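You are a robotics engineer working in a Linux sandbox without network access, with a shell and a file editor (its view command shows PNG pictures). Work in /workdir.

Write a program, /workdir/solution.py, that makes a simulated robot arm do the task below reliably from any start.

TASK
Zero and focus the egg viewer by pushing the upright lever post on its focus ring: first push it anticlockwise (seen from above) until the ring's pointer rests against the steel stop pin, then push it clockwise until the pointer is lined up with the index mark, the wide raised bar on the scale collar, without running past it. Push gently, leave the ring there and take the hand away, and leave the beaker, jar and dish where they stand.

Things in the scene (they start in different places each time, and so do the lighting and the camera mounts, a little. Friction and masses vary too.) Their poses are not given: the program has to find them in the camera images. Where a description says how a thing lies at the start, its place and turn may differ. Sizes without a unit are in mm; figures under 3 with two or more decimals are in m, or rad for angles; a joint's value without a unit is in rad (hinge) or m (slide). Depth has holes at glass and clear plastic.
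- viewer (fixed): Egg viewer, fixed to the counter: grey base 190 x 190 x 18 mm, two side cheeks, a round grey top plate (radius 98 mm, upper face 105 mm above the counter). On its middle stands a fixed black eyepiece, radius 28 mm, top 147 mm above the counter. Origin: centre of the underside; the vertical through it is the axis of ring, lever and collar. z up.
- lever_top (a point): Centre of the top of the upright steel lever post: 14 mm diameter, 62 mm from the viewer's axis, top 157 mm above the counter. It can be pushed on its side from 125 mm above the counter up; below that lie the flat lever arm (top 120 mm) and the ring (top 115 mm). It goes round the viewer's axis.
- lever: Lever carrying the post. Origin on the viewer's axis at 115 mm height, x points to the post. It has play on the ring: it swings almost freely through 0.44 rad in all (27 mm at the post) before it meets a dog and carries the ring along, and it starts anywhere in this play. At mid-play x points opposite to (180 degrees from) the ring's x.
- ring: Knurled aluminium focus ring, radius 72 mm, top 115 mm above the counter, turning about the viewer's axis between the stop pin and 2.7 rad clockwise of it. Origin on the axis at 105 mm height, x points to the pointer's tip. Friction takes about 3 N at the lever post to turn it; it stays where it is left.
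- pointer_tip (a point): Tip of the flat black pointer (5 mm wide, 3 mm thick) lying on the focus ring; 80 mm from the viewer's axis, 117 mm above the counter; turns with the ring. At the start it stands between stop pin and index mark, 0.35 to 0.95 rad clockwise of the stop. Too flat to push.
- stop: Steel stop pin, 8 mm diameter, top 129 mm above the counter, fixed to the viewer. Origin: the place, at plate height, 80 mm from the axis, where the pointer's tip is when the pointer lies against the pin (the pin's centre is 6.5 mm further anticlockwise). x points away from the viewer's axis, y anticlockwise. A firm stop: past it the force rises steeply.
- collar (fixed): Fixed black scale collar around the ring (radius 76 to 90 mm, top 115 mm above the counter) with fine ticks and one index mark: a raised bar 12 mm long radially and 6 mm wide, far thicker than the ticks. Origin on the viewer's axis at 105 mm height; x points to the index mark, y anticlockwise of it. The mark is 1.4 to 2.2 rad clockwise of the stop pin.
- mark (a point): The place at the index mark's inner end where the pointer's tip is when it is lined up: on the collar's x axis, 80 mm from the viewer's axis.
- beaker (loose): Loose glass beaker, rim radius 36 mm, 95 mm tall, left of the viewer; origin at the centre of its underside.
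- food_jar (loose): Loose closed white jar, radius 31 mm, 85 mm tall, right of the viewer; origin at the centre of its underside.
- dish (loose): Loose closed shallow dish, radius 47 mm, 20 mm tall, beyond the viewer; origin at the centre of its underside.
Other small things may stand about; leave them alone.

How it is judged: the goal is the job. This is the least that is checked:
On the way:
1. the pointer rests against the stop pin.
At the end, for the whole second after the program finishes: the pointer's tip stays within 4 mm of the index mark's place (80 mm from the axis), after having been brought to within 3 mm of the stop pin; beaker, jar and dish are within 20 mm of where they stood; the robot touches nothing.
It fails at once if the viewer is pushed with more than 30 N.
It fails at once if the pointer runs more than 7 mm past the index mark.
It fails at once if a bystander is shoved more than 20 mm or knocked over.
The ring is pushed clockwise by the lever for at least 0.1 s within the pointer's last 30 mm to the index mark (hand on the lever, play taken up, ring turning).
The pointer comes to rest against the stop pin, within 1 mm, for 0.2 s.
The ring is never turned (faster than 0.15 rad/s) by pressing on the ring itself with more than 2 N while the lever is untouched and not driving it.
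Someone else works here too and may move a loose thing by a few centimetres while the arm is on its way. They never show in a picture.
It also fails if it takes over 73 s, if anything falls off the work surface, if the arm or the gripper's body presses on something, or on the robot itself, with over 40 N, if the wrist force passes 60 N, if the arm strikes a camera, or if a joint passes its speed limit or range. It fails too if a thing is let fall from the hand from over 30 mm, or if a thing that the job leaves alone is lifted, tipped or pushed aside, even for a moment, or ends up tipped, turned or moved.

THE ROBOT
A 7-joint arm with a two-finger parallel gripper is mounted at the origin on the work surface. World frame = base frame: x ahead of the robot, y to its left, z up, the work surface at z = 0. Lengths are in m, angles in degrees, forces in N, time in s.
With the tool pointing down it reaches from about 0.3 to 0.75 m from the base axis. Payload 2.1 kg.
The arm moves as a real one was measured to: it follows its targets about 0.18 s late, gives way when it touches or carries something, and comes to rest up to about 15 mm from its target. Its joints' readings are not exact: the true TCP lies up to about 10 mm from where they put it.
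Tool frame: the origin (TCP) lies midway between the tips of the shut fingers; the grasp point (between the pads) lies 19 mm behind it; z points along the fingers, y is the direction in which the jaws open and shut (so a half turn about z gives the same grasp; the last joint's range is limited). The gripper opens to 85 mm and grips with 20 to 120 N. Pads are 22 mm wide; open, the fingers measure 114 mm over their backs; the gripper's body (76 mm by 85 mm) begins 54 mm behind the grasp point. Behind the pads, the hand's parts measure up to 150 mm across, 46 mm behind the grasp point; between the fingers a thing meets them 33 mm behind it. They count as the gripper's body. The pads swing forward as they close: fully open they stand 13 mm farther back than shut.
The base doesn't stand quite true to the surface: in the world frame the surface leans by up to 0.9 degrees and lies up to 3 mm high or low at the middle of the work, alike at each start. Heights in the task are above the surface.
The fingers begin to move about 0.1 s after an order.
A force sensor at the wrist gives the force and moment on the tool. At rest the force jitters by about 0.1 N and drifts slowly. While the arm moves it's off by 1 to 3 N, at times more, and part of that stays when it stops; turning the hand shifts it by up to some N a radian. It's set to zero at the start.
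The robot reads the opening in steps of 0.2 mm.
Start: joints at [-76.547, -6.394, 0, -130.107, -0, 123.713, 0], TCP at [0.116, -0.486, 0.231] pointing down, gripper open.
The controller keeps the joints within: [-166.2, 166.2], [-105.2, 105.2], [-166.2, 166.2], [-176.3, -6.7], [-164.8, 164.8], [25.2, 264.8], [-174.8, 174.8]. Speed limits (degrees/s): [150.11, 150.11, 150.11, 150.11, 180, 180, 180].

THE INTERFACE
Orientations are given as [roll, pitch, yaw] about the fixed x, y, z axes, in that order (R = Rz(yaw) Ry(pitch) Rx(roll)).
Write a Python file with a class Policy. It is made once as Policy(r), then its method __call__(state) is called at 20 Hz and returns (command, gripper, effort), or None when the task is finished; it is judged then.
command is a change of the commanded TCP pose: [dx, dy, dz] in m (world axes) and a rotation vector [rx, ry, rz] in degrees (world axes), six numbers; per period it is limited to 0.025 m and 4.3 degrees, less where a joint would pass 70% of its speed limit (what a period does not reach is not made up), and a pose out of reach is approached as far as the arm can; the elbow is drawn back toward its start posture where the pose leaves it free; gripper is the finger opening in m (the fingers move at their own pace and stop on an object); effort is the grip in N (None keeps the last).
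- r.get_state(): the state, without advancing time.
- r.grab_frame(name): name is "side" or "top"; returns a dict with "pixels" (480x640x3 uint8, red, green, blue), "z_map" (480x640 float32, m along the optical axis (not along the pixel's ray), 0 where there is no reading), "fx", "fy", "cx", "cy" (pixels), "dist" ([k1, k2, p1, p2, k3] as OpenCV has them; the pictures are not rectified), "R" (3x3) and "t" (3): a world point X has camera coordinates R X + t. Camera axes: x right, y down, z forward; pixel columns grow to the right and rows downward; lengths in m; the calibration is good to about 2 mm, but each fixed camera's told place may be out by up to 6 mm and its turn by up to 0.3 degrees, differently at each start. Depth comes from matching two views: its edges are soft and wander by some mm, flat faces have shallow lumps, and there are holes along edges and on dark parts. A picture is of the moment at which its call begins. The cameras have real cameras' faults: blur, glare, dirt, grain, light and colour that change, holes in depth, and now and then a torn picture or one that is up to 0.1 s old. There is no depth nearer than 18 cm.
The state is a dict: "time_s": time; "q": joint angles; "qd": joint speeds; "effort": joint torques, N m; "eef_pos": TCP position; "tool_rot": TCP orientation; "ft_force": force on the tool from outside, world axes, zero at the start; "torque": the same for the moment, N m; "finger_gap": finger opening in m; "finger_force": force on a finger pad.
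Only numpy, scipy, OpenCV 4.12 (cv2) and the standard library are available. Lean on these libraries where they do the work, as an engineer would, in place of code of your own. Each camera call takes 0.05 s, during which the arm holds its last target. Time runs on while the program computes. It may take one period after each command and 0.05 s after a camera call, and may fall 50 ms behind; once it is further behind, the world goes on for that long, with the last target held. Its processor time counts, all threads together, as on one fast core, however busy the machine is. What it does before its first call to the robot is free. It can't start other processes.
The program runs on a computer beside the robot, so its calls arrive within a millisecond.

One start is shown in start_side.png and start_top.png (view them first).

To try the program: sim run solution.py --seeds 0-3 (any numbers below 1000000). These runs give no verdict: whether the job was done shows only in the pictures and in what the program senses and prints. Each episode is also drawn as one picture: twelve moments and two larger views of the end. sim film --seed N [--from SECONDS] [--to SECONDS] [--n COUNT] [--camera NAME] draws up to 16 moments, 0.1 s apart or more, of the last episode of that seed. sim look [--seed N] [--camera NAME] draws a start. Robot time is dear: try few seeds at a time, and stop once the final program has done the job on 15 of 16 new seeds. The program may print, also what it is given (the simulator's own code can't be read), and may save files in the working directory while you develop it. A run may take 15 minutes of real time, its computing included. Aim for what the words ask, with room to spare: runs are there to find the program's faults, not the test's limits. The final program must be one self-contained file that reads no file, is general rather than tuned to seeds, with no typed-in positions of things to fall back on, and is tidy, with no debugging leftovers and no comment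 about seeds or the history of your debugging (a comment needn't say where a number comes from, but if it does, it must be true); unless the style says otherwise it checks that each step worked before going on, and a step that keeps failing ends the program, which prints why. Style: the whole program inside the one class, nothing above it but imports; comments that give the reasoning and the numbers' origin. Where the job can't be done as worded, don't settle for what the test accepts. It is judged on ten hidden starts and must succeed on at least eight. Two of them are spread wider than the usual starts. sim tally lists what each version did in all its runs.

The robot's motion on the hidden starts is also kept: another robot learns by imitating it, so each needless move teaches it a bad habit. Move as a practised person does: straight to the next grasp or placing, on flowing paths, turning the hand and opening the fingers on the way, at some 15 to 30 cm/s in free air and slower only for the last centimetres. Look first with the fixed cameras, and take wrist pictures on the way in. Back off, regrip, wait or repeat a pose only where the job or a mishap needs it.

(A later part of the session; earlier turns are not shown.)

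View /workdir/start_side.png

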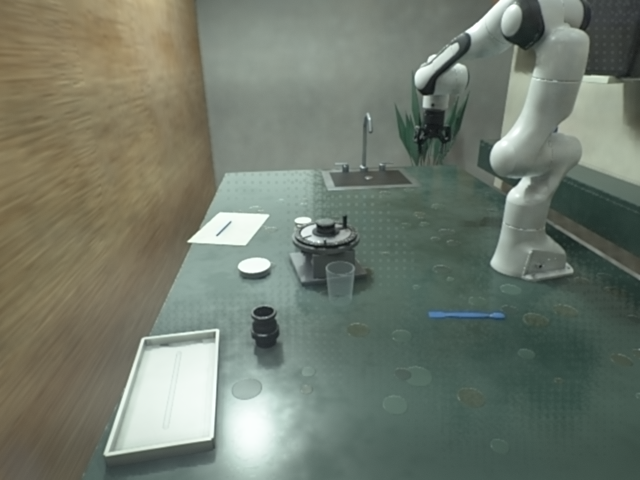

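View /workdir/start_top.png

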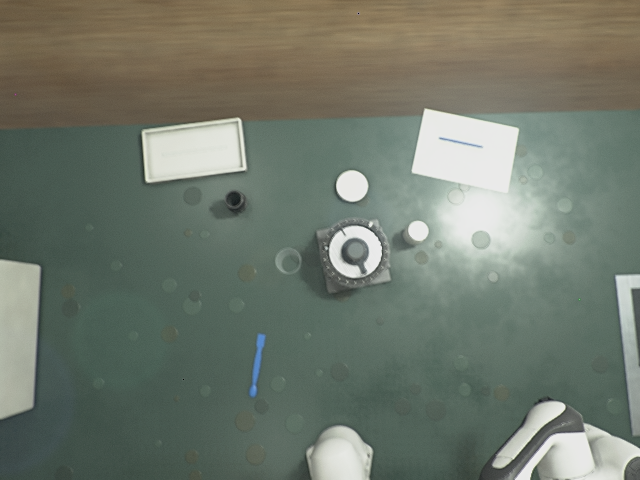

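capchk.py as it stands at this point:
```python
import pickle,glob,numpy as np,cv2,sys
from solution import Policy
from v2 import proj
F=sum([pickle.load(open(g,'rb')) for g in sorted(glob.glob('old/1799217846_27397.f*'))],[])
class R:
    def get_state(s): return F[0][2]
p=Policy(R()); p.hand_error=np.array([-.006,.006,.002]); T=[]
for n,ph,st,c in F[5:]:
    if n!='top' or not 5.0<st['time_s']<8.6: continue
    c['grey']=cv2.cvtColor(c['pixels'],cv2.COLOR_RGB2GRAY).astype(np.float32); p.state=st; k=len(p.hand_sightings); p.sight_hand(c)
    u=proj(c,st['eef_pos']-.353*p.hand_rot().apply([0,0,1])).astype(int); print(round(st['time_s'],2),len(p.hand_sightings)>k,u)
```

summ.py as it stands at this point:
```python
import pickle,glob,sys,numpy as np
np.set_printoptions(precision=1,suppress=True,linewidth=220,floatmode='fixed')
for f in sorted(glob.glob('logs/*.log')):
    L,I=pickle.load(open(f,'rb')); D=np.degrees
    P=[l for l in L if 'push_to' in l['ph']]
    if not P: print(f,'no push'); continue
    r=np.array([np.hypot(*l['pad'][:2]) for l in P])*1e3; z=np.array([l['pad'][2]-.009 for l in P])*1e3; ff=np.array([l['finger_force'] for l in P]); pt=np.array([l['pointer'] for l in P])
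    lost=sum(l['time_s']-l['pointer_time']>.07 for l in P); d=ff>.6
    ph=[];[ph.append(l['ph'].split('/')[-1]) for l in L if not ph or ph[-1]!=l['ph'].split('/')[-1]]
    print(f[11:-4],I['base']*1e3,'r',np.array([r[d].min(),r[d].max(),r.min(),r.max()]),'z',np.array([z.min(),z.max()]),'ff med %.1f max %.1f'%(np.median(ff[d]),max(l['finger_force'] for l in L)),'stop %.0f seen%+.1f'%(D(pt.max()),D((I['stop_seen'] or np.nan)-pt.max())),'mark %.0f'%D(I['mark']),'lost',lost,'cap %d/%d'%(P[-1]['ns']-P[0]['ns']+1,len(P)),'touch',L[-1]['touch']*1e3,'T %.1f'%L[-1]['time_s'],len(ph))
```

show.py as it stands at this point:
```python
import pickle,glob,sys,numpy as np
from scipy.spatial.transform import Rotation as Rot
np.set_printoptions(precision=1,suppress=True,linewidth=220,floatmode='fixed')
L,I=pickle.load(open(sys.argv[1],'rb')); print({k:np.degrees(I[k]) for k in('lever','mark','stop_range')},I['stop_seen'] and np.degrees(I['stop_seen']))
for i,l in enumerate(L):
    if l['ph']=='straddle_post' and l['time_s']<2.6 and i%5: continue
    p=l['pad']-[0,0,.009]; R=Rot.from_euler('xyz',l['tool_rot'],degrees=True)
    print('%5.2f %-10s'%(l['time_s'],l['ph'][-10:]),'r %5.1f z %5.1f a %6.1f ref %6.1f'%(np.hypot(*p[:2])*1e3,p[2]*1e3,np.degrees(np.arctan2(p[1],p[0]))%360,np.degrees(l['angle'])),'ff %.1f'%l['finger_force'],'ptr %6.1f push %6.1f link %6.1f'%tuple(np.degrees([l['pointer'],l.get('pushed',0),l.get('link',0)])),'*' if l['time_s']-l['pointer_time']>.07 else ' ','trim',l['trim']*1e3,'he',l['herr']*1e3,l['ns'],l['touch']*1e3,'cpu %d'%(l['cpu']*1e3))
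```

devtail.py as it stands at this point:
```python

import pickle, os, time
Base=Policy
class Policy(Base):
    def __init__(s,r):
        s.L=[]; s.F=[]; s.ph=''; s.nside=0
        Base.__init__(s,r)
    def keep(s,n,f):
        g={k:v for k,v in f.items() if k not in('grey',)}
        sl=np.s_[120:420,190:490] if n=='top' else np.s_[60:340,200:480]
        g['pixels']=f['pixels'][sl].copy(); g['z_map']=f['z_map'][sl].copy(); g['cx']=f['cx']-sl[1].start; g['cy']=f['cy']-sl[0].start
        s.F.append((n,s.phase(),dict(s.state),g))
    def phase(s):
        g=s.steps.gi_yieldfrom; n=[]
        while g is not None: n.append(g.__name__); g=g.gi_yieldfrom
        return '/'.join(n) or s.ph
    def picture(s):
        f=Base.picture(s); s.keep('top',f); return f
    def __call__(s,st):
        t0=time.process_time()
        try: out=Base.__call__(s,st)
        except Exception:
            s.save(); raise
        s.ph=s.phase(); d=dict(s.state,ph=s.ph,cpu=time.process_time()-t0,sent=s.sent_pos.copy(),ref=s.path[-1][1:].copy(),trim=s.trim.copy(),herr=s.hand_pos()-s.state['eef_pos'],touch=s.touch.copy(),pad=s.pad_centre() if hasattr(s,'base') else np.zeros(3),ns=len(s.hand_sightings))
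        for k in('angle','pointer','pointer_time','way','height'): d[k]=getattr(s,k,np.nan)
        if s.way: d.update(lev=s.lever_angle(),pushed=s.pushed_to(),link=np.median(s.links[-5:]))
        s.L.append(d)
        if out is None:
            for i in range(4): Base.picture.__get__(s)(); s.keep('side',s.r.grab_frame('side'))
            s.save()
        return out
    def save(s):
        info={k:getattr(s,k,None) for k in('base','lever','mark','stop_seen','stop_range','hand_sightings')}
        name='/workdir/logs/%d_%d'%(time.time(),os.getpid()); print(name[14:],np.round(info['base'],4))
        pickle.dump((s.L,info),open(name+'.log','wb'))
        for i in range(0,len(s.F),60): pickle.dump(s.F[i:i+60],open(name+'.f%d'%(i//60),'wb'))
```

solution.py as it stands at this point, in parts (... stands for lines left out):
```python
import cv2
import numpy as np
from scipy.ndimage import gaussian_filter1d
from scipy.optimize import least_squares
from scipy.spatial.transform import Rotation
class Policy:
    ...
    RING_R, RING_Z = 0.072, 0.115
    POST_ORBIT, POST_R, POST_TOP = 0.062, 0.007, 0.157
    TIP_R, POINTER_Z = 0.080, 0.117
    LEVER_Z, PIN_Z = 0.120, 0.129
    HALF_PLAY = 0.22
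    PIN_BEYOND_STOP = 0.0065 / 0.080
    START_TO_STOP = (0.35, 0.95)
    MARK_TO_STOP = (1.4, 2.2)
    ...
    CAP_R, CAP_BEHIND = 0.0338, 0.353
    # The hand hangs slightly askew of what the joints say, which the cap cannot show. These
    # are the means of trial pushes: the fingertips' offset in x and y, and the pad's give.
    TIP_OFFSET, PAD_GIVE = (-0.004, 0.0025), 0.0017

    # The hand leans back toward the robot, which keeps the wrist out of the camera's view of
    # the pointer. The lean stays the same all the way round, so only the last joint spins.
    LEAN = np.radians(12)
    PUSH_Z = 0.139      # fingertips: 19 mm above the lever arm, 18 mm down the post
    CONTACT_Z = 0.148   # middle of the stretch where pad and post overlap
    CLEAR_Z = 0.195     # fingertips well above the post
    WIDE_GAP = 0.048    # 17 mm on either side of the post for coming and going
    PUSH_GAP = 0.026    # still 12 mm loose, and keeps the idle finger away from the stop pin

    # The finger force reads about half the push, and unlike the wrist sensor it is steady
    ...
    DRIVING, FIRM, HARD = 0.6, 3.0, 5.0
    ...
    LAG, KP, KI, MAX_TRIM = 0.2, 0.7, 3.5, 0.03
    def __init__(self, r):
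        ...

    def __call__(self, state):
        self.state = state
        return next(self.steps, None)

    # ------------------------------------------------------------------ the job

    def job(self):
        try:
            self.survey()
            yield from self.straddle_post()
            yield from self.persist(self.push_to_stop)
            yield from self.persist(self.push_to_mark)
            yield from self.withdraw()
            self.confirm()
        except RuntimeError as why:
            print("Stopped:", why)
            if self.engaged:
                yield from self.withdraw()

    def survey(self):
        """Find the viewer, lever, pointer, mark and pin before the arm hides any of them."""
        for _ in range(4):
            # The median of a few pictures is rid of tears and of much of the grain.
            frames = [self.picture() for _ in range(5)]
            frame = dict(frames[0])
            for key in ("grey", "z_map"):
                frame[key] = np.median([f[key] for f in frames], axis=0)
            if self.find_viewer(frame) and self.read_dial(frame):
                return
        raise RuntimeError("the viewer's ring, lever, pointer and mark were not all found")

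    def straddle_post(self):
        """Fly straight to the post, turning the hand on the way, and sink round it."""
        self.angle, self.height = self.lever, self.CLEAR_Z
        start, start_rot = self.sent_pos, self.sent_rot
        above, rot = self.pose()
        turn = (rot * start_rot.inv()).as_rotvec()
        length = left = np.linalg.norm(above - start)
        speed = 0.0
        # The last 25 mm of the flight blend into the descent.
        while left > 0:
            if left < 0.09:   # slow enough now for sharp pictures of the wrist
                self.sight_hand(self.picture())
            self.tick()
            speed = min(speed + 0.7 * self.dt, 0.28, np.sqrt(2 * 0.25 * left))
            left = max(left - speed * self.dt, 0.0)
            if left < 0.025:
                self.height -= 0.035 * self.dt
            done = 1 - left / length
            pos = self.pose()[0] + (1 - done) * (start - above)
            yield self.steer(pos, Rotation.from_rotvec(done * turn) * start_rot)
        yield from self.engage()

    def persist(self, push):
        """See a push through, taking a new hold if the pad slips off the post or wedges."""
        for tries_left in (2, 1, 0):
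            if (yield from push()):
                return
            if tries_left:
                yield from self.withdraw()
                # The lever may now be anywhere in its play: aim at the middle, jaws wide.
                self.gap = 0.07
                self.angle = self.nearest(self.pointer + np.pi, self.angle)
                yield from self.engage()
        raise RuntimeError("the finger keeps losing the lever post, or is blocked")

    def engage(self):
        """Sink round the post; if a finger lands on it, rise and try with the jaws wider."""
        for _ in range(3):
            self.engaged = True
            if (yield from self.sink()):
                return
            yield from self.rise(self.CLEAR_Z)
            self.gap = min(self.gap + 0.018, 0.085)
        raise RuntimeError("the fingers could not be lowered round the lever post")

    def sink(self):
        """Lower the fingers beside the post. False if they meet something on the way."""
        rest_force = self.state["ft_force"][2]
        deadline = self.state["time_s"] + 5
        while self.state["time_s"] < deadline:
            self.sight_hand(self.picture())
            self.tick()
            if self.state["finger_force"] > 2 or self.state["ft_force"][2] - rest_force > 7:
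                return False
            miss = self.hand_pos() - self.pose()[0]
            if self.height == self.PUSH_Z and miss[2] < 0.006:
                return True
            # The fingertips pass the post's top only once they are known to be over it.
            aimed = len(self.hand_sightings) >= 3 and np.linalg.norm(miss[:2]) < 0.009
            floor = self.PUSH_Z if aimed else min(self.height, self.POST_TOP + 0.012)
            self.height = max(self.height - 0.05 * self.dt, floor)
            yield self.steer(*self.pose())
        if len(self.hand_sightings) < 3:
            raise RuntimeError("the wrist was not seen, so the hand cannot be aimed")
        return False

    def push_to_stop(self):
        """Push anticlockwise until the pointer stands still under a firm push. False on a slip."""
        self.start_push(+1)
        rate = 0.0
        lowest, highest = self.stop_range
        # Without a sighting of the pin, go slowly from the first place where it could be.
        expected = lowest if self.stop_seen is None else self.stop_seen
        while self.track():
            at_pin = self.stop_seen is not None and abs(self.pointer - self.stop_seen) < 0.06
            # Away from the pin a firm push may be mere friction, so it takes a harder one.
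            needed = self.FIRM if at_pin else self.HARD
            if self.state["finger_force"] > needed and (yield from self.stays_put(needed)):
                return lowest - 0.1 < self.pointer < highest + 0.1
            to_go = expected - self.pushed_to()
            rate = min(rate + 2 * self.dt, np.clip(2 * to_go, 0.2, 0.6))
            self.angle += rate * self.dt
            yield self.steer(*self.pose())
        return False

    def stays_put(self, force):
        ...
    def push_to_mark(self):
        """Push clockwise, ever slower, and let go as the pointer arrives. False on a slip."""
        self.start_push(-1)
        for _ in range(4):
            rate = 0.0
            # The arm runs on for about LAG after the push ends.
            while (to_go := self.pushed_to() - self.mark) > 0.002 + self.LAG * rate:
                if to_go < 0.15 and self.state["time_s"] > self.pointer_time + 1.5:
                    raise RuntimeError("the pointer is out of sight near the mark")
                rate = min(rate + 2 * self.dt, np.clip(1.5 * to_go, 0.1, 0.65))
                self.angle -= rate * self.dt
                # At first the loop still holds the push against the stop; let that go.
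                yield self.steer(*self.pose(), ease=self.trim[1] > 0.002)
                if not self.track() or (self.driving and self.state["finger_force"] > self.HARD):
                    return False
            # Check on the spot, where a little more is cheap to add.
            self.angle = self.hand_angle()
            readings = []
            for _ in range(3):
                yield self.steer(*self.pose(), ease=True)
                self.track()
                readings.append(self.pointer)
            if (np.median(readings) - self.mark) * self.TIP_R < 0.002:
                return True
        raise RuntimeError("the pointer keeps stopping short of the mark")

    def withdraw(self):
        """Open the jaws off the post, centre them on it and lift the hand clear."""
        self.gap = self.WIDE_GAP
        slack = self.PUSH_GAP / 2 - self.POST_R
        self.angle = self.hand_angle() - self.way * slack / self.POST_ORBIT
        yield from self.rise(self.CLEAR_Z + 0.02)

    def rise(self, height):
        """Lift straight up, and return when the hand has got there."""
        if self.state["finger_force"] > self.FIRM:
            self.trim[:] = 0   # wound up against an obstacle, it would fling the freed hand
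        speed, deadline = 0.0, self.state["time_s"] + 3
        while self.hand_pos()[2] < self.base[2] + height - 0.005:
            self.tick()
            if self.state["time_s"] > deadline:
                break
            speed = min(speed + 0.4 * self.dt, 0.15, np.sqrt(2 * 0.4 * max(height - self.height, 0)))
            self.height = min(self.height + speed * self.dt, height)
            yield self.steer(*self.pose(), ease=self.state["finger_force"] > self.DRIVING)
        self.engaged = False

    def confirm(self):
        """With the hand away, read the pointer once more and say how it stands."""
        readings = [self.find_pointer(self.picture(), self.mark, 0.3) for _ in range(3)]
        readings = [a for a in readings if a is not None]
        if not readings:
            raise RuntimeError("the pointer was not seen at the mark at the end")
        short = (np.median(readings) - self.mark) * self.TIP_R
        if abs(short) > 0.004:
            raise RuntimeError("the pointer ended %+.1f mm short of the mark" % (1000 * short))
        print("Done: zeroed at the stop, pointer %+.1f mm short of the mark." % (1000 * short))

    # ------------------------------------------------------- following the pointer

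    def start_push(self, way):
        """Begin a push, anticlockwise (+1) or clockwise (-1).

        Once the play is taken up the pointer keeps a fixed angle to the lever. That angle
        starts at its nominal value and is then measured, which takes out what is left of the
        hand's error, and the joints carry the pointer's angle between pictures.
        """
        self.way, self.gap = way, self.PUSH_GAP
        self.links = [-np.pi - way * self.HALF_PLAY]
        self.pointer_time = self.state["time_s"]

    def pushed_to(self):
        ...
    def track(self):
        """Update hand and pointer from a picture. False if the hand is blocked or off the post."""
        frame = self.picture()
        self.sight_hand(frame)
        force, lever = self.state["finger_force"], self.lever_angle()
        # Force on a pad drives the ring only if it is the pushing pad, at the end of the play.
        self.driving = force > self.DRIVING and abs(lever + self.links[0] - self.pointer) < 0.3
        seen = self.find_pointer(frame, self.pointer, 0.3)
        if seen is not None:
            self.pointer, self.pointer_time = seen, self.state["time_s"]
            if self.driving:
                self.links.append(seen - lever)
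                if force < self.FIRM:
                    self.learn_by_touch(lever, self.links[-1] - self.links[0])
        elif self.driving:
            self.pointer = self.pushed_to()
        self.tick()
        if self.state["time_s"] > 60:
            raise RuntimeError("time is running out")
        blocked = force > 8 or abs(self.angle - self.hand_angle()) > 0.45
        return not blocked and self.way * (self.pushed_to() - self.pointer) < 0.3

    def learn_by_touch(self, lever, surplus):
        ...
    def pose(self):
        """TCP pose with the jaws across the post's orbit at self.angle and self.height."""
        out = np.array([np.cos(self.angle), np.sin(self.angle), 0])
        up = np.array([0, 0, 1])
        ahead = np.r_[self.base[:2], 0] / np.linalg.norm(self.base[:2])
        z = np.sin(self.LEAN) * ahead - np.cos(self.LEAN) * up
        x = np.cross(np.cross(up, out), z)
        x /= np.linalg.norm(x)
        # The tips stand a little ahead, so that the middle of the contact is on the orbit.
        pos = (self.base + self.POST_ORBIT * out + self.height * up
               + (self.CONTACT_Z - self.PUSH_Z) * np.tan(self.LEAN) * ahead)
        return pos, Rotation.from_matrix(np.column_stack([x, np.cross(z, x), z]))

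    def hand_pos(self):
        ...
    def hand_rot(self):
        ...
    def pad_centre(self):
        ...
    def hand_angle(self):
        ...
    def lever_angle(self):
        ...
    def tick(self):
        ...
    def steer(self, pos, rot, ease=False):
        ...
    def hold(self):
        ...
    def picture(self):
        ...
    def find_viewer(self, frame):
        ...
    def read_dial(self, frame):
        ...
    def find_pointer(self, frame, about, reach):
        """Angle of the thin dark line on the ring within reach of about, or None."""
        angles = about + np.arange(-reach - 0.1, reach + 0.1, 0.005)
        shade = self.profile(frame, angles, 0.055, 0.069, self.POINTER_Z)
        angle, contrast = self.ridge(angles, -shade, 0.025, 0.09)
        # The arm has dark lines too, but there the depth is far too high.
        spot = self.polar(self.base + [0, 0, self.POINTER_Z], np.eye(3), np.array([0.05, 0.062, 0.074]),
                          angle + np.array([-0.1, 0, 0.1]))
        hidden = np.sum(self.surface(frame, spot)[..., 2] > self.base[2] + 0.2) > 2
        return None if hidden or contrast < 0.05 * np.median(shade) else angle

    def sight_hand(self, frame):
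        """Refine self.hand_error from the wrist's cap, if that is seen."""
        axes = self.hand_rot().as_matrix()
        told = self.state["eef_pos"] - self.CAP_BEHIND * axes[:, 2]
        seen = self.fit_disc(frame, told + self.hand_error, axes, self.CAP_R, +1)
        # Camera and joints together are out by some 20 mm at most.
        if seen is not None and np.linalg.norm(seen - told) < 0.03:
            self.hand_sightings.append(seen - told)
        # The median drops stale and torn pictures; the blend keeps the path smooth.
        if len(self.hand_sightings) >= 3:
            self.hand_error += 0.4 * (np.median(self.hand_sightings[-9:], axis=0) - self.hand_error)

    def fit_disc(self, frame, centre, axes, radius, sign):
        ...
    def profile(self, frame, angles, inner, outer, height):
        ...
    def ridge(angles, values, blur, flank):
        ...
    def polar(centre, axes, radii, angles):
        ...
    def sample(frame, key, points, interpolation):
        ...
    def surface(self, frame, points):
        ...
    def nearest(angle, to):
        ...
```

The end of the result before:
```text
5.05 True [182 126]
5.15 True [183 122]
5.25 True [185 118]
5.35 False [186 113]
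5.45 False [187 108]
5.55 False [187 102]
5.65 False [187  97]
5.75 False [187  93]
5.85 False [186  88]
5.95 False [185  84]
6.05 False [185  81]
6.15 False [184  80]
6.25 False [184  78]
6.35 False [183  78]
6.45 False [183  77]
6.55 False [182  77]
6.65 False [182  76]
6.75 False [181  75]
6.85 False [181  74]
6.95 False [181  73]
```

```bash
cd /workdir; cat >> capchk.py <<'E'
    if len(T)<8 and int(round(st['time_s']*10))%3==0:
        sl=np.s_[u[1]-35:u[1]+35,u[0]-35:u[0]+35]; z=c['z_map'][sl]
        T.append(np.vstack([cv2.resize(x,None,fx=3,fy=3) for x in (c['pixels'][sl],np.dstack([(z>0)*255]*3).astype(np.uint8))]))
cv2.imwrite('o.png',np.hstack(T)[...,::-1])
E
python3 capchk.py >/dev/null
```

View /workdir/o.png

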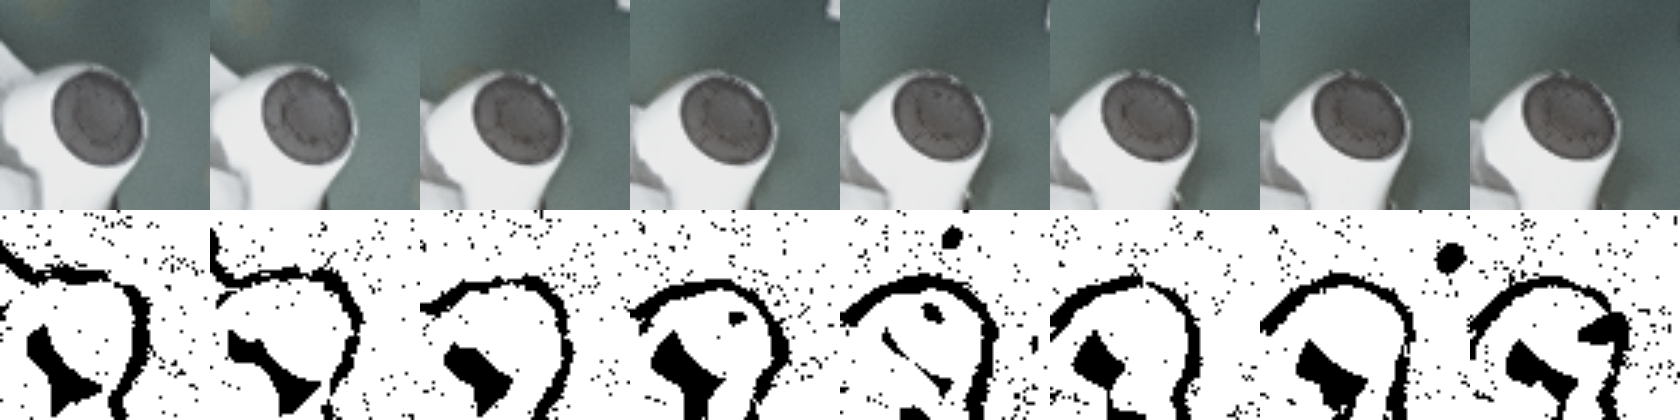

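```bash
cd /workdir; python3 - <<'E'
s=open('solution.py').read()
def rep(a,b):
    global s
    assert s.count(a)==1,a
    s=s.replace(a,b)
def between(a,b,new):
    global s
    i=s.index(a); j=s.index(b,i); s=s[:i]+new+s[j:]
between("    PUSH_Z = 0.139","    WIDE_GAP","""    PUSH_Z = 0.141      # fingertips: 21 mm above the lever arm, 16 mm down the post
    CONTACT_Z = 0.149   # middle of the stretch where pad and post overlap
    CLEAR_Z = 0.195     # fingertips well above the post
    AWAY_Z = 0.24       # where the hand is left
""")
between("    def job","    def survey",'''    def job(self):
        try:
            self.survey()
            yield from self.fly_to_post()
            yield from self.engage()
            yield from self.persist(self.push_to_stop)
            for tries_left in (1, 0):
                yield from self.persist(self.push_to_mark)
                yield from self.withdraw(self.AWAY_Z)
                short = self.shortfall()
                if short < 0.003 or not tries_left:
                    break
                yield from self.take_new_hold()
            if abs(short) > 0.004:
                raise RuntimeError("the pointer ended %.1f mm from the mark" % abs(1000 * short))
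            print("Done: zeroed at the stop; pointer %.1f mm from the mark." % abs(1000 * short))
        except RuntimeError as why:
            print("Stopped:", why)
            if self.engaged:
                yield from self.withdraw(self.AWAY_Z)

''')
rep("def straddle_post","def fly_to_post")
rep('"""Fly straight to the post, turning the hand on the way, and sink round it."""','"""Fly straight to above the post, turning the hand and setting the jaws on the way."""')
between("        yield from self.engage()\n\n    def persist","    def engage",'''
    def persist(self, push):
        """See a push through, taking a new hold if the pad slips off the post or wedges."""
        for tries_left in (2, 1, 0):
            if (yield from push()):
                return
            if tries_left:
                yield from self.withdraw(self.CLEAR_Z)
                yield from self.take_new_hold()
        raise RuntimeError("the finger keeps losing the lever post, or is blocked")

    def take_new_hold(self):
        """The lever may be anywhere in its play by now: aim at the middle, with the jaws wide."""
        self.gap = 0.07
        goal = self.nearest(self.pointer + np.pi, self.angle)
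        while self.angle != goal or self.height > self.CLEAR_Z:
            self.tick()
            self.angle = np.clip(goal, self.angle - self.dt, self.angle + self.dt)
            self.height = max(self.height - 0.1 * self.dt, self.CLEAR_Z)
            yield self.steer(*self.pose())
        yield from self.engage()

''')
between("    def sink","    def push_to_stop",'''    def sink(self):
        """Lower the fingers beside the post. False if they meet something on the way."""
        rest_force, since = self.state["ft_force"][2], self.state["time_s"]
        while (waited := self.state["time_s"] - since) < 5:
            self.sight_hand(self.picture())
            self.tick()
            if self.state["finger_force"] > 2 or self.state["ft_force"][2] - rest_force > 7:
                return False
            miss = self.hand_pos() - self.pose()[0]
            if self.height == self.PUSH_Z and miss[2] < 0.006:
                return True
            # The fingertips pass the post's top only once they are known to be over it. If
            # the wrist cannot be seen, wider jaws have to make up for the poorer aim.
            sighted = len(self.hand_sightings) >= 3
            if not sighted:
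                self.gap = max(self.gap, 0.07)
            aimed = (sighted or waited > 1) and np.linalg.norm(miss[:2]) < 0.009
            floor = self.PUSH_Z if aimed else min(self.height, self.POST_TOP + 0.012)
            self.height = max(self.height - 0.05 * self.dt, floor)
            yield self.steer(*self.pose())
        return False

''')
rep('''                if to_go < 0.15 and self.state["time_s"] > self.pointer_time + 1.5:
                    raise RuntimeError("the pointer is out of sight near the mark")
''','')
rep("def withdraw(self):","def withdraw(self, height):")
rep("self.rise(self.CLEAR_Z + 0.02)","self.rise(height)")
rep('"""Lift straight up, and return when the hand has got there."""','"""Lift the hand, and return when it has got there."""')
between("    def confirm","    # ------------------------------------------------------- following",'''    def shortfall(self):
        """With the hand away, how far the pointer's tip stands short of the mark (m)."""
        readings = [self.find_pointer(self.picture(), self.mark, 0.3) for _ in range(5)]
        readings = [angle for angle in readings if angle is not None]
        if not readings:
            raise RuntimeError("the pointer was not seen near the mark at the end")
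        self.pointer = np.median(readings)
        return (self.pointer - self.mark) * self.TIP_R

''')
rep('''        self.pointer_time = self.state["time_s"]
''','')
rep('''self.pointer, self.pointer_time = seen, self.state["time_s"]''','self.pointer = seen')
rep("self.find_pointer(frame, self.pointer, 0.3)","self.find_pointer(frame, self.pointer, 0.25)")
between("        # The arm has dark lines too","    def sight_hand",'''        # The arm has dark lines and edges too, so nothing high may be at or near the spot.
        spot = self.polar(self.base + [0, 0, self.POINTER_Z], np.eye(3),
                          np.linspace(0.05, 0.074, 5), angle + np.linspace(-0.2, 0.2, 7))
        hidden = np.sum(self.surface(frame, spot)[..., 2] > self.base[2] + 0.2) > 1
        return None if hidden or contrast < 0.05 * np.median(shade) else angle

''')
rep('''        pos = (self.base + self.POST_ORBIT * out + self.height * up
               + (self.CONTACT_Z - self.PUSH_Z) * np.tan(self.LEAN) * ahead)
''','''        # Above the post the hand draws back toward the robot, uncovering the viewer.
        shift = (self.CONTACT_Z - self.PUSH_Z) * np.tan(self.LEAN) - max(self.height - self.CLEAR_Z, 0)
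        pos = self.base + self.POST_ORBIT * out + self.height * up + shift * ahead
''')
open('solution.py','w').write(s)
s=open('devtail.py').read()
s=s.replace("    def picture(s):","""    def find_pointer(s,*a):
        x=Base.find_pointer(s,*a)
        if x is not None: s.pointer_time=s.state['time_s']
        return x
    def picture(s):""")
open('devtail.py','w').write(s)
E
sed -i 's/straddle_post/fly_to_post/' show.py; sed -i 's/-\.009/-.008/' summ.py
mv logs/* old/
mk(){ cat solution.py devtail.py > $1.py; cat >> $1.py; }
# A: aim 22 mm off along the orbit -> finger lands on post ; and no pin sighting
mk fa <<'E'
    def survey(s):
        Base.survey(s); s.lever+=0.40; s.stop_seen=None
E
# B: no wrist sighting, pointer hidden for the last stretch
mk fb <<'E'
    def sight_hand(s,f): pass
    def find_pointer(s,*a):
        x=Base.find_pointer(s,*a)
        if s.engaged and x is not None and x-s.mark<0.6: return None
        s.pointer_time=s.state['time_s']; return x
E
# C: hand drifts outward off the post once in the clockwise push
mk fc <<'E'
    def pose(s):
        p,R=Base.pose(s)
        if s.way<0 and not s.engaged: s.cured=True
        if s.way<0 and not hasattr(s,'cured') and s.pointer-s.mark<1.1:
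            s.k=min(getattr(s,'k',0)+.003,.021); p=p+s.k*np.array([np.cos(s.angle),np.sin(s.angle),0])
        return p,R
E
(sim run fa.py --seeds 20; sim run fb.py --seeds 1; sim run fc.py --seeds 22) | grep -v drawn; python3 summ.py;  for f in logs/*.log; do python3 show.py $f > $f.txt; done
```

```text
seed 20: ran (15.5 s)
  peaks (forces smoothed over 0.04 s; joint_speed as a share of its limit): {'wrist_N': 13.04, 'joint_speed': 0.26}
  printed:
    Done: zeroed at the stop; pointer 0.8 mm from the mark.
    1799218505_10770 [ 0.5178 -0.0636  0.0099]
1 run
seed 1: ran (20.75 s)
  peaks (forces smoothed over 0.04 s; joint_speed as a share of its limit): {'wrist_N': 7.97, 'joint_speed': 0.27}
  printed:
    Done: zeroed at the stop; pointer 1.6 mm from the mark.
    1799218583_17850 [0.5527 0.0613 0.0049]
1 run
seed 22: ran (17.8 s)
  peaks (forces smoothed over 0.04 s; joint_speed as a share of its limit): {'wrist_N': 8.96, 'joint_speed': 0.34}
  printed:
    Done: zeroed at the stop; pointer 0.4 mm from the mark.
    1799218646_27359 [ 0.5365 -0.0343  0.0086]
1 run
8505_10770 [517.8 -63.6   9.9] r [59.8 64.8 59.8 64.8] z [136.0 143.6] ff med 1.8 max 12.0 stop 70 seen+nan mark -11 lost 0 cap 74/74 touch [-5.5  1.8  1.3] T 13.8 8
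8583_17850 [552.7  61.3   4.9] r [57.2 69.0 57.2 69.0] z [134.1 146.5] ff med 1.5 max 3.7 stop 89 seen+0.6 mark -18 lost 35 cap 1/97 touch [-13.0   9.1   0.3] T 19.0 10
8646_27359 [536.5 -34.3   8.6] r [57.5 74.0 57.3 87.4] z [131.7 143.2] ff med 1.5 max 3.8 stop 75 seen-0.0 mark -12 lost 1 cap 100/87 touch [-3.8  4.0  1.0] T 16.1 10
```

```bash
cd /workdir; cut -c1-135 logs/*10770.log.txt | sed -n 14,48p; echo; cut -c1-135 logs/*17850.log.txt | awk '$1>10.5' | awk 'NR%2' | head -60; echo; cut -c1-135 logs/*27359.log.txt | awk '$1>7.5 && $1<13' | awk 'NR%2'
```

```text
 3.00 ngage/sink r  56.9 z 170.1 a  233.4 ref  232.6 ff 0.0 ptr   33.7 push    0.0 link    0.0 * trim [4.7 5.8 4.1] he [-4.0  0.1  8.8]
 3.10 ngage/sink r  57.4 z 167.5 a  234.5 ref  232.6 ff 0.0 ptr   33.7 push    0.0 link    0.0 * trim [3.6 5.1 4.2] he [-4.1  0.0  8.8]
 3.20 ngage/sink r  57.9 z 163.4 a  235.8 ref  232.6 ff 0.0 ptr   33.7 push    0.0 link    0.0 * trim [2.5 3.8 4.5] he [-4.2 -0.1  8.8]
 3.30 ngage/rise r  58.3 z 158.8 a  236.8 ref  232.6 ff 12.0 ptr   33.7 push    0.0 link    0.0 * trim [-1.0 -0.7  0.4] he [-4.3 -0.1  
 3.35 ngage/rise r  59.6 z 159.8 a  238.9 ref  232.6 ff 2.6 ptr   33.7 push    0.0 link    0.0 * trim [-1.3 -0.8  1.2] he [-4.3 -0.1  8
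 3.40 ngage/rise r  60.1 z 159.9 a  239.8 ref  232.6 ff 2.9 ptr   33.7 push    0.0 link    0.0 * trim [-1.7 -1.0  2.4] he [-4.3 -0.1  8
 3.45 ngage/rise r  60.1 z 159.9 a  239.9 ref  232.6 ff 2.7 ptr   33.7 push    0.0 link    0.0 * trim [-2.0 -1.0  3.2] he [-4.3 -0.1  8
 3.50 ngage/rise r  59.9 z 159.9 a  239.8 ref  232.6 ff 2.8 ptr   33.7 push    0.0 link    0.0 * trim [-2.2 -1.0  3.7] he [-4.3 -0.1  8
 3.55 ngage/rise r  60.0 z 160.0 a  239.9 ref  232.6 ff 2.5 ptr   33.7 push    0.0 link    0.0 * trim [-2.5 -1.0  3.7] he [-4.3 -0.1  8
 3.60 ngage/rise r  60.0 z 160.3 a  240.0 ref  232.6 ff 1.1 ptr   33.7 push    0.0 link    0.0 * trim [-2.6 -0.9  3.6] he [-4.3 -0.1  8
 3.65 ngage/rise r  60.0 z 160.9 a  239.8 ref  232.6 ff 0.0 ptr   33.7 push    0.0 link    0.0 * trim [-2.7 -2.0  2.7] he [-4.3 -0.1  8
 3.70 ngage/rise r  60.2 z 162.0 a  238.9 ref  232.6 ff 0.0 ptr   33.7 push    0.0 link    0.0 * trim [-2.7 -2.8  1.1] he [-4.3 -0.1  8
 3.75 ngage/rise r  60.4 z 164.2 a  237.8 ref  232.6 ff 0.0 ptr   33.7 push    0.0 link    0.0 * trim [-2.7 -3.3 -1.3] he [-4.3 -0.1  8
 3.80 ngage/rise r  60.7 z 167.9 a  236.2 ref  232.6 ff 0.0 ptr   33.7 push    0.0 link    0.0 * trim [-2.7 -3.5 -4.0] he [-4.3 -0.1  8
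 3.85 ngage/rise r  60.9 z 173.1 a  234.5 ref  232.6 ff 0.0 ptr   33.7 push    0.0 link    0.0 * trim [-2.7 -3.3 -6.4] he [-4.3 -0.1  8
 3.90 ngage/rise r  61.3 z 179.7 a  233.0 ref  232.6 ff 0.0 ptr   33.7 push    0.0 link    0.0 * trim [-2.7 -3.0 -8.2] he [-4.3 -0.1  8
 3.95 ngage/rise r  61.8 z 186.8 a  231.9 ref  232.6 ff 0.0 ptr   33.7 push    0.0 link    0.0 * trim [-2.7 -2.6 -9.1] he [-4.3 -0.1  8
 4.05 ngage/sink r  62.8 z 199.1 a  230.9 ref  232.6 ff 0.0 ptr   33.7 push    0.0 link    0.0 * trim [-2.7 -2.3 -7.7] he [-4.4 -0.1  8
 4.15 ngage/sink r  63.4 z 204.1 a  230.8 ref  232.6 ff 0.0 ptr   33.7 push    0.0 link    0.0 * trim [-2.7 -2.3 -4.5] he [-4.4 -0.2  8
 4.25 ngage/sink r  63.6 z 201.3 a  230.2 ref  232.6 ff 0.0 ptr   33.7 push    0.0 link    0.0 * trim [-2.7 -2.2 -0.6] he [-4.4 -0.2  8
 4.35 ngage/sink r  63.0 z 193.8 a  230.2 ref  232.6 ff 0.0 ptr   33.7 push    0.0 link    0.0 * trim [-2.7 -1.9  2.5] he [-4.4 -0.2  8
 4.45 ngage/sink r  62.1 z 182.9 a  230.8 ref  232.6 ff 0.0 ptr   33.7 push    0.0 link    0.0 * trim [-2.7 -1.4  3.5] he [-4.5 -0.2  8
 4.55 ngage/sink r  61.4 z 172.4 a  231.5 ref  232.6 ff 0.0 ptr   33.7 push    0.0 link    0.0 * trim [-2.7 -0.9  3.5] he [-4.5 -0.2  8
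 4.65 ngage/sink r  61.0 z 165.4 a  232.3 ref  232.6 ff 0.0 ptr   33.7 push    0.0 link    0.0 * trim [-2.7 -0.5  2.9] he [-4.4 -0.2  8
 4.75 ngage/sink r  60.9 z 161.7 a  233.1 ref  232.6 ff 0.0 ptr   33.7 push    0.0 link    0.0 * trim [-2.7 -0.5  2.6] he [-4.4 -0.2  8
 4.85 ngage/sink r  60.9 z 159.6 a  233.6 ref  232.6 ff 0.0 ptr   33.7 push    0.0 link    0.0 * trim [-2.7 -0.9  2.6] he [-4.4 -0.2  9
 4.95 ngage/sink r  60.8 z 156.9 a  233.4 ref  232.6 ff 0.0 ptr   33.7 push    0.0 link    0.0 * trim [-2.7 -1.3  3.0] he [-4.4 -0.2  9
 5.05 ngage/sink r  60.7 z 152.3 a  232.5 ref  232.6 ff 0.0 ptr   33.7 push    0.0 link    0.0 * trim [-2.8 -1.4  3.7] he [-4.5 -0.2  9
 5.15 ngage/sink r  60.6 z 146.4 a  231.7 ref  232.6 ff 0.0 ptr   33.7 push    0.0 link    0.0 * trim [-2.8 -1.2  4.1] he [-4.5 -0.2  9
 5.30 sh_to_stop r  60.7 z 138.1 a  231.4 ref  233.8 ff 0.0 ptr   33.7 push   13.8 link -192.6   trim [-2.8 -0.6  4.0] he [-4.6 -0.3  8
 5.40 sh_to_stop r  61.0 z 135.4 a  231.8 ref  236.1 ff 0.0 ptr   33.7 push   14.1 link -192.6   trim [-2.8  0.2  3.1] he [-4.6 -0.3  8
 5.50 sh_to_stop r  61.5 z 135.0 a  232.2 ref  239.5 ff 0.0 ptr   33.7 push   20.9 link -192.6   trim [-2.8  1.1  2.0] he [-4.6 -0.3  8
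 5.60 sh_to_stop r  62.4 z 135.1 a  232.6 ref  242.9 ff 0.3 ptr   33.7 push   28.7 link -192.6   trim [-2.8  2.7  1.2] he [-4.7 -0.4  8
 5.70 sh_to_stop r  63.2 z 135.7 a  233.5 ref  246.4 ff 0.0 ptr   33.7 push   35.0 link -192.6   trim [-2.8  5.4  0.8] he [-4.7 -0.4  8
 5.80 sh_to_stop r  62.8 z 136.4 a  235.4 ref  249.8 ff 1.7 ptr   36.0 push   36.9 link -192.6   trim [-2.8  8.5  0.7] he [-4.7 -0.3  8

{'lever': np.float64(228.89663915476388), 'mark': np.float64(-17.566465080412925), 'stop_range': array([62.9, 97.3])} 89.29016371148695
10.70 sh_to_mark r  59.2 z 143.1 a  193.3 ref  187.2 ff 1.4 ptr   32.3 push   30.5 link -168.5   trim [-11.5 -12.2  -3.0] he [-13.1   8
10.90 sh_to_mark r  60.4 z 141.8 a  186.3 ref  179.7 ff 1.5 ptr   25.7 push   23.7 link -168.4   trim [-12.0 -11.3  -2.7] he [-13.1   9
11.10 sh_to_mark r  61.2 z 141.5 a  178.2 ref  172.3 ff 1.4 ptr   18.2 push   15.7 link -168.3   trim [-12.0 -10.2  -2.7] he [-13.0   9
11.30 sh_to_mark r  62.9 z 141.4 a  170.7 ref  164.9 ff 1.4 ptr    9.7 push    7.9 link -168.3 * trim [-12.0  -8.8  -2.7] he [-13.0   9
11.50 sh_to_mark r  65.4 z 141.3 a  164.6 ref  158.7 ff 1.3 ptr    3.0 push    1.5 link -168.3 * trim [-11.3  -8.4  -2.3] he [-13.0   9
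11.70 sh_to_mark r  68.3 z 141.3 a  159.6 ref  154.2 ff 1.2 ptr   -2.6 push   -3.7 link -168.3 * trim [-8.8 -9.1 -1.6] he [-13.0   9.1 
11.90 sh_to_mark r  68.6 z 141.4 a  155.8 ref  150.9 ff 1.5 ptr   -6.5 push   -7.5 link -168.3 * trim [ -5.4 -10.5  -0.5] he [-13.0   9
12.10 sh_to_mark r  68.5 z 141.6 a  151.2 ref  148.9 ff 1.7 ptr  -11.1 push  -12.3 link -168.3 * trim [ -2.2 -11.0   0.4] he [-13.0   9
12.30 sh_to_mark r  67.7 z 140.9 a  147.7 ref  147.8 ff 1.5 ptr  -15.3 push  -15.9 link -168.3 * trim [  0.7 -10.2   0.9] he [-13.0   9
12.50 sh_to_mark r  65.9 z 139.7 a  146.8 ref  146.9 ff 1.0 ptr  -16.9 push  -16.8 link -168.3 * trim [ 2.7 -1.4  0.9] he [-13.0   9.1 
12.70 hdraw/rise r  62.3 z 139.5 a  148.4 ref  153.9 ff 0.0 ptr  -16.9 push  -15.0 link -168.3 * trim [ 3.0 -1.2  0.9] he [-13.0   9.1 
12.80 hdraw/rise r  61.5 z 139.4 a  149.3 ref  153.9 ff 0.0 ptr  -16.9 push  -14.0 link -168.3 * trim [ 3.0 -2.1  0.9] he [-13.0   9.1 
12.90 hdraw/rise r  61.1 z 139.6 a  149.4 ref  153.9 ff 0.0 ptr  -16.9 push   -7.7 link -168.3 * trim [ 3.0 -1.2  0.2] he [-13.0   9.1 
13.00 hdraw/rise r  59.9 z 142.1 a  149.2 ref  153.9 ff 0.0 ptr  -16.9 push   -3.7 link -168.3 * trim [ 3.0  0.2 -2.2] he [-13.0   9.1 
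13.10 hdraw/rise r  58.0 z 150.0 a  151.6 ref  153.9 ff 0.0 ptr  -16.9 push   -1.3 link -168.3 * trim [ 2.9  0.9 -5.9] he [-13.0   9.1 
13.20 hdraw/rise r  56.0 z 165.7 a  154.6 ref  153.9 ff 0.0 ptr  -16.9 push    1.6 link -168.3 * trim [ 2.3  0.4 -9.6] he [-13.0   9.1 
13.30 hdraw/rise r  56.1 z 186.9 a  156.3 ref  153.9 ff 0.0 ptr  -16.9 push    3.3 link -168.3 * trim [  1.0  -0.6 -11.5] he [-13.0   9
13.40 hdraw/rise r  62.7 z 208.2 a  157.7 ref  153.9 ff 0.0 ptr  -16.9 push    5.1 link -168.3 * trim [ -1.5  -0.3 -11.6] he [-13.0   9
13.50 hdraw/rise r  72.9 z 227.0 a  158.9 ref  153.9 ff 0.0 ptr  -16.9 push    7.2 link -168.3 * trim [ -5.4   2.2 -11.4] he [-13.0   9
13.85 e_new_hold r 107.8 z 247.4 a  169.0 ref  162.5 ff 0.0 ptr  -15.3 push   31.6 link -168.3 * trim [-3.9  1.7 -4.4] he [-13.0   9.1 
13.95 e_new_hold r 108.0 z 244.2 a  169.5 ref  164.7 ff 0.0 ptr  -15.3 push   34.1 link -168.3 * trim [-1.1  1.3  1.0] he [-13.0   9.1 
14.05 e_new_hold r  99.1 z 233.7 a  169.8 ref  164.7 ff 0.0 ptr  -15.3 push   36.6 link -168.3 * trim [1.0 1.2 5.1] he [-13.0   9.1   0
14.15 e_new_hold r  88.2 z 215.9 a  171.0 ref  164.7 ff 0.0 ptr  -15.3 push   35.4 link -168.3 * trim [2.9 0.9 6.8] he [-13.0   9.1   0
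14.35 ngage/sink r  67.7 z 186.4 a  168.4 ref  164.7 ff 0.0 ptr  -15.3 push   27.8 link -168.3 * trim [ 6.7 -2.6  4.8] he [-13.0   9.1 
14.55 ngage/sink r  59.0 z 179.6 a  160.4 ref  164.7 ff 0.0 ptr  -15.3 push   18.4 link -168.3 * trim [ 6.5 -1.1  1.3] he [-13.0   9.1 
14.75 ngage/sink r  57.8 z 179.0 a  161.3 ref  164.7 ff 0.0 ptr  -15.3 push   19.4 link -168.3 * trim [4.6 1.9 2.2] he [-13.0   9.1   0
14.95 ngage/sink r  57.4 z 170.5 a  165.2 ref  164.7 ff 0.0 ptr  -15.3 push   23.4 link -168.3 * trim [1.8 2.4 3.7] he [-13.0   9.1   0
15.15 ngage/sink r  60.1 z 163.4 a  164.5 ref  164.7 ff 0.0 ptr  -15.3 push   22.6 link -168.3 * trim [1.4 2.0 2.1] he [-13.0   9.1   0
15.35 ngage/sink r  60.5 z 163.5 a  163.3 ref  164.7 ff 0.0 ptr  -15.3 push   21.4 link -168.3 * trim [ 1.4  2.8 -0.1] he [-13.0   9.1 
15.55 ngage/sink r  60.0 z 163.5 a  164.4 ref  164.7 ff 0.0 ptr  -15.3 push   22.6 link -168.3 * trim [ 1.2  3.1 -1.2] he [-13.0   9.1 
15.75 ngage/sink r  59.9 z 160.7 a  165.0 ref  164.7 ff 0.0 ptr  -15.3 push   23.2 link -168.3 * trim [-0.0  3.3  2.1] he [-13.0   9.1 
15.95 sh_to_mark r  61.5 z 145.5 a  165.0 ref  163.6 ff 0.0 ptr  -15.3 push   24.1 link -167.4 * trim [-0.4  1.4  4.1] he [-13.0   9.1 
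16.15 sh_to_mark r  61.9 z 133.9 a  164.3 ref  157.8 ff 0.0 ptr  -15.3 push   16.8 link -167.4 * trim [-0.4  0.8  2.4] he [-13.0   9.1 
16.35 sh_to_mark r  63.2 z 133.9 a  160.5 ref  151.7 ff 0.0 ptr  -15.3 push   -1.3 link -167.4 * trim [-0.2 -1.4 -0.5] he [-13.0   9.1 
16.55 sh_to_mark r  63.7 z 137.8 a  152.4 ref  148.8 ff 0.0 ptr  -15.3 push  -10.1 link -167.4 * trim [ 0.2 -2.9 -1.3] he [-13.0   9.1 
16.75 sh_to_mark r  63.9 z 140.1 a  148.3 ref  147.6 ff 0.1 ptr  -15.3 push  -14.2 link -167.4 * trim [ 0.5 -2.4 -1.3] he [-13.0   9.1 
16.95 sh_to_mark r  63.9 z 140.1 a  148.3 ref  146.4 ff 0.0 ptr  -15.3 push  -14.2 link -167.4 * trim [ 0.8 -2.7 -1.3] he [-13.0   9.1 
17.15 sh_to_mark r  63.8 z 140.6 a  147.7 ref  145.3 ff 0.1 ptr  -15.3 push  -14.8 link -167.4 * trim [ 0.9 -3.6 -1.3] he [-13.0   9.1 
17.35 sh_to_mark r  63.7 z 140.7 a  146.6 ref  144.1 ff 1.1 ptr  -15.9 push  -15.9 link -167.4 * trim [ 1.0 -4.3 -1.3] he [-13.0   9.1 
17.55 sh_to_mark r  63.4 z 140.8 a  146.5 ref  143.0 ff 1.3 ptr  -16.0 push  -16.0 link -167.4 * trim [ 1.0 -5.8 -1.3] he [-13.0   9.1 
17.75 sh_to_mark r  63.4 z 140.8 a  145.6 ref  146.3 ff 1.2 ptr  -16.7 push  -16.9 link -167.4 * trim [ 1.0 -1.5 -1.3] he [-13.0   9.1 
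17.95 hdraw/rise r  63.4 z 140.7 a  145.7 ref  151.2 ff 0.8 ptr  -16.9 push  -16.9 link -167.4 * trim [ 1.0 -0.1 -1.3] he [-13.0   9.1 
18.05 hdraw/rise r  63.4 z 140.7 a  145.8 ref  151.2 ff 0.6 ptr  -16.9 push  -16.8 link -167.4 * trim [ 1.0  0.2 -1.3] he [-13.0   9.1 
18.15 hdraw/rise r  62.5 z 140.8 a  146.6 ref  151.2 ff 0.0 ptr  -16.9 push   -9.7 link -167.4 * trim [ 1.0  1.5 -1.6] he [-13.0   9.1 
18.25 hdraw/rise r  61.1 z 142.8 a  148.6 ref  151.2 ff 0.0 ptr  -16.9 push   -3.6 link -167.4 * trim [ 1.0  2.4 -3.6] he [-13.0   9.1 
18.35 hdraw/rise r  60.0 z 150.4 a  151.2 ref  151.2 ff 0.0 ptr  -16.9 push   -0.9 link -167.4 * trim [ 1.0  2.2 -6.9] he [-13.0   9.1 
18.45 hdraw/rise r  59.0 z 166.0 a  152.2 ref  151.2 ff 0.0 ptr  -16.9 push    0.1 link -167.4 * trim [  1.0   1.4 -10.2] he [-13.0   9
18.55 hdraw/rise r  59.7 z 187.2 a  151.8 ref  151.2 ff 0.0 ptr  -16.9 push   -0.3 link -167.4 * trim [  1.0   0.9 -11.8] he [-13.0   9
18.65 hdraw/rise r  65.1 z 208.3 a  153.8 ref  151.2 ff 0.0 ptr  -16.9 push    1.9 link -167.4 * trim [ -0.5   1.9 -11.8] he [-13.0   9
18.75 hdraw/rise r  73.1 z 226.8 a  157.2 ref  151.2 ff 0.0 ptr  -16.9 push    6.6 link -167.4 * trim [ -4.0   4.5 -11.5] he [-13.0   9

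 7.60 sh_to_mark r  61.4 z 142.2 a  242.8 ref  234.0 ff 0.1 ptr   75.3 push   81.2 link -167.4   trim [ -0.9 -10.2  -5.7] he [-6.7  1.2
 7.80 sh_to_mark r  60.8 z 141.5 a  235.8 ref  226.6 ff 1.6 ptr   73.8 push   73.1 link -168.3   trim [ -0.9 -11.1  -5.7] he [-6.9  1.5
 8.00 sh_to_mark r  59.8 z 141.7 a  230.5 ref  219.1 ff 1.6 ptr   69.2 push   67.4 link -168.5   trim [ -1.8 -13.6  -5.7] he [-7.1  1.8
 8.20 sh_to_mark r  59.7 z 141.8 a  221.4 ref  211.7 ff 1.7 ptr   61.2 push   58.4 link -168.4   trim [ -2.8 -15.7  -5.7] he [-7.1  2.0
 8.40 sh_to_mark r  60.0 z 141.7 a  211.1 ref  204.2 ff 1.6 ptr   51.2 push   48.5 link -168.3   trim [ -3.4 -15.7  -5.7] he [-7.0  2.2
 8.60 sh_to_mark r  59.9 z 141.8 a  203.3 ref  196.8 ff 1.5 ptr   43.2 push   41.2 link -168.0   trim [ -3.8 -14.9  -5.5] he [-6.9  2.2
 8.80 sh_to_mark r  60.4 z 142.0 a  195.9 ref  189.3 ff 1.4 ptr   36.3 push   34.2 link -167.7   trim [ -7.3 -13.9  -5.5] he [-6.9  2.2
 9.00 sh_to_mark r  68.2 z 141.2 a  188.5 ref  181.9 ff 1.4 ptr   28.6 push   26.6 link -167.6   trim [-11.0 -12.5  -5.5] he [-6.8  2.2
 9.20 sh_to_mark r  80.1 z 139.6 a  181.3 ref  174.4 ff 0.0 ptr   22.8 push   19.0 link -167.5   trim [-11.5 -12.0  -5.5] he [-6.8  1.9
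 9.40 sh_to_mark r  87.4 z 138.6 a  170.6 ref  168.0 ff 0.0 ptr   23.1 push    6.5 link -167.5   trim [-9.7 -9.0 -5.5] he [-6.8  1.8  6
 9.55 hdraw/rise r  88.5 z 139.0 a  166.0 ref  172.5 ff 0.0 ptr   23.1 push    1.9 link -167.5 * trim [-7.9 -5.9 -5.5] he [-6.8  1.8  6
 9.65 hdraw/rise r  88.3 z 139.5 a  166.0 ref  172.5 ff 0.0 ptr   23.1 push    5.0 link -167.5 * trim [-6.5 -4.0 -5.5] he [-6.8  1.8  6
 9.75 hdraw/rise r  86.8 z 142.1 a  168.3 ref  172.5 ff 0.0 ptr   23.1 push   15.4 link -167.5 * trim [-5.4 -1.4 -6.2] he [-6.8  1.8  6
 9.85 hdraw/rise r  85.6 z 148.2 a  171.6 ref  172.5 ff 0.0 ptr   23.1 push   20.9 link -167.5 * trim [-4.4 -0.5 -7.8] he [-6.8  1.8  6
 9.95 hdraw/rise r  84.5 z 159.8 a  174.1 ref  172.5 ff 0.0 ptr   23.1 push   24.7 link -167.5 * trim [ -3.6  -1.2 -10.2] he [-6.8  1.8
10.05 hdraw/rise r  83.2 z 175.9 a  174.1 ref  172.5 ff 0.0 ptr   23.1 push   24.5 link -167.5 * trim [ -3.4  -2.1 -12.0] he [-6.8  1.8
10.15 e_new_hold r  82.9 z 191.7 a  172.2 ref  175.4 ff 0.0 ptr   23.1 push   21.7 link -167.5 * trim [ -3.4  -2.2 -12.2] he [-6.8  1.8
10.25 e_new_hold r  83.3 z 201.5 a  170.6 ref  181.1 ff 0.0 ptr   23.1 push   19.3 link -167.5 * trim [ -3.5  -1.4 -10.7] he [-6.8  1.8
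10.35 e_new_hold r  78.3 z 205.9 a  170.9 ref  186.9 ff 0.0 ptr   23.1 push   25.4 link -167.5 * trim [-2.3  0.5 -6.8] he [-6.8  1.8  6
10.45 e_new_hold r  74.9 z 204.0 a  175.8 ref  192.6 ff 0.0 ptr   23.1 push   35.2 link -167.5 * trim [ 0.4  3.6 -2.6] he [-6.8  1.8  6
10.55 e_new_hold r  69.7 z 199.4 a  184.4 ref  198.3 ff 0.0 ptr   23.1 push   45.0 link -167.5 * trim [ 2.1  5.5 -0.1] he [-6.8  1.8  6
10.65 e_new_hold r  65.7 z 194.1 a  194.0 ref  203.1 ff 0.0 ptr   23.1 push   55.4 link -167.5 * trim [3.0 5.5 0.4] he [-6.8  1.8  6.9]
10.85 ngage/sink r  61.9 z 190.3 a  204.2 ref  203.1 ff 0.0 ptr   23.1 push   65.2 link -167.5 * trim [ 3.4  4.3 -0.9] he [-6.7  1.8  6
11.05 ngage/sink r  60.3 z 189.1 a  202.6 ref  203.1 ff 0.0 ptr   23.1 push   62.6 link -167.5 * trim [3.0 4.2 0.3] he [-6.6  1.8  6.9]
11.25 ngage/sink r  57.8 z 180.6 a  203.6 ref  203.1 ff 0.0 ptr   23.1 push   63.5 link -167.5 * trim [0.7 3.9 3.7] he [-6.5  1.8  6.4]
11.45 ngage/sink r  58.8 z 163.6 a  205.4 ref  203.1 ff 0.0 ptr   23.1 push   65.5 link -167.5 * trim [-1.0  2.4  4.0] he [-6.5  1.8  6
11.65 ngage/sink r  60.1 z 152.4 a  203.5 ref  203.1 ff 0.0 ptr   23.1 push   63.6 link -167.5 * trim [-1.1  1.9  3.6] he [-6.5  1.9  6
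11.85 ngage/sink r  59.4 z 146.0 a  202.8 ref  203.1 ff 0.0 ptr   23.1 push   62.7 link -167.5 * trim [-1.9  2.1  3.6] he [-6.6  1.9  6
12.05 sh_to_mark r  60.4 z 138.7 a  203.6 ref  199.7 ff 0.0 ptr   23.1 push   63.8 link -167.4   trim [-2.3  0.7  3.7] he [-6.6  1.9  6
12.25 sh_to_mark r  61.0 z 136.6 a  202.5 ref  192.5 ff 0.0 ptr   23.1 push   48.6 link -167.4   trim [-2.3 -0.5  2.4] he [-6.7  1.9  6
12.45 sh_to_mark r  59.4 z 135.5 a  196.4 ref  185.1 ff 0.0 ptr   23.1 push   35.0 link -167.4   trim [-2.5 -3.1  0.3] he [-6.7  1.9  6
12.65 sh_to_mark r  57.3 z 135.5 a  184.4 ref  177.6 ff 0.6 ptr   22.8 push   23.5 link -167.4   trim [-3.7 -2.9 -2.4] he [-6.7  1.9  6
12.85 sh_to_mark r  57.7 z 137.3 a  179.7 ref  170.2 ff 1.3 ptr   19.7 push   18.8 link -167.5   trim [-5.2 -3.3 -4.0] he [-6.7  2.0  6
```

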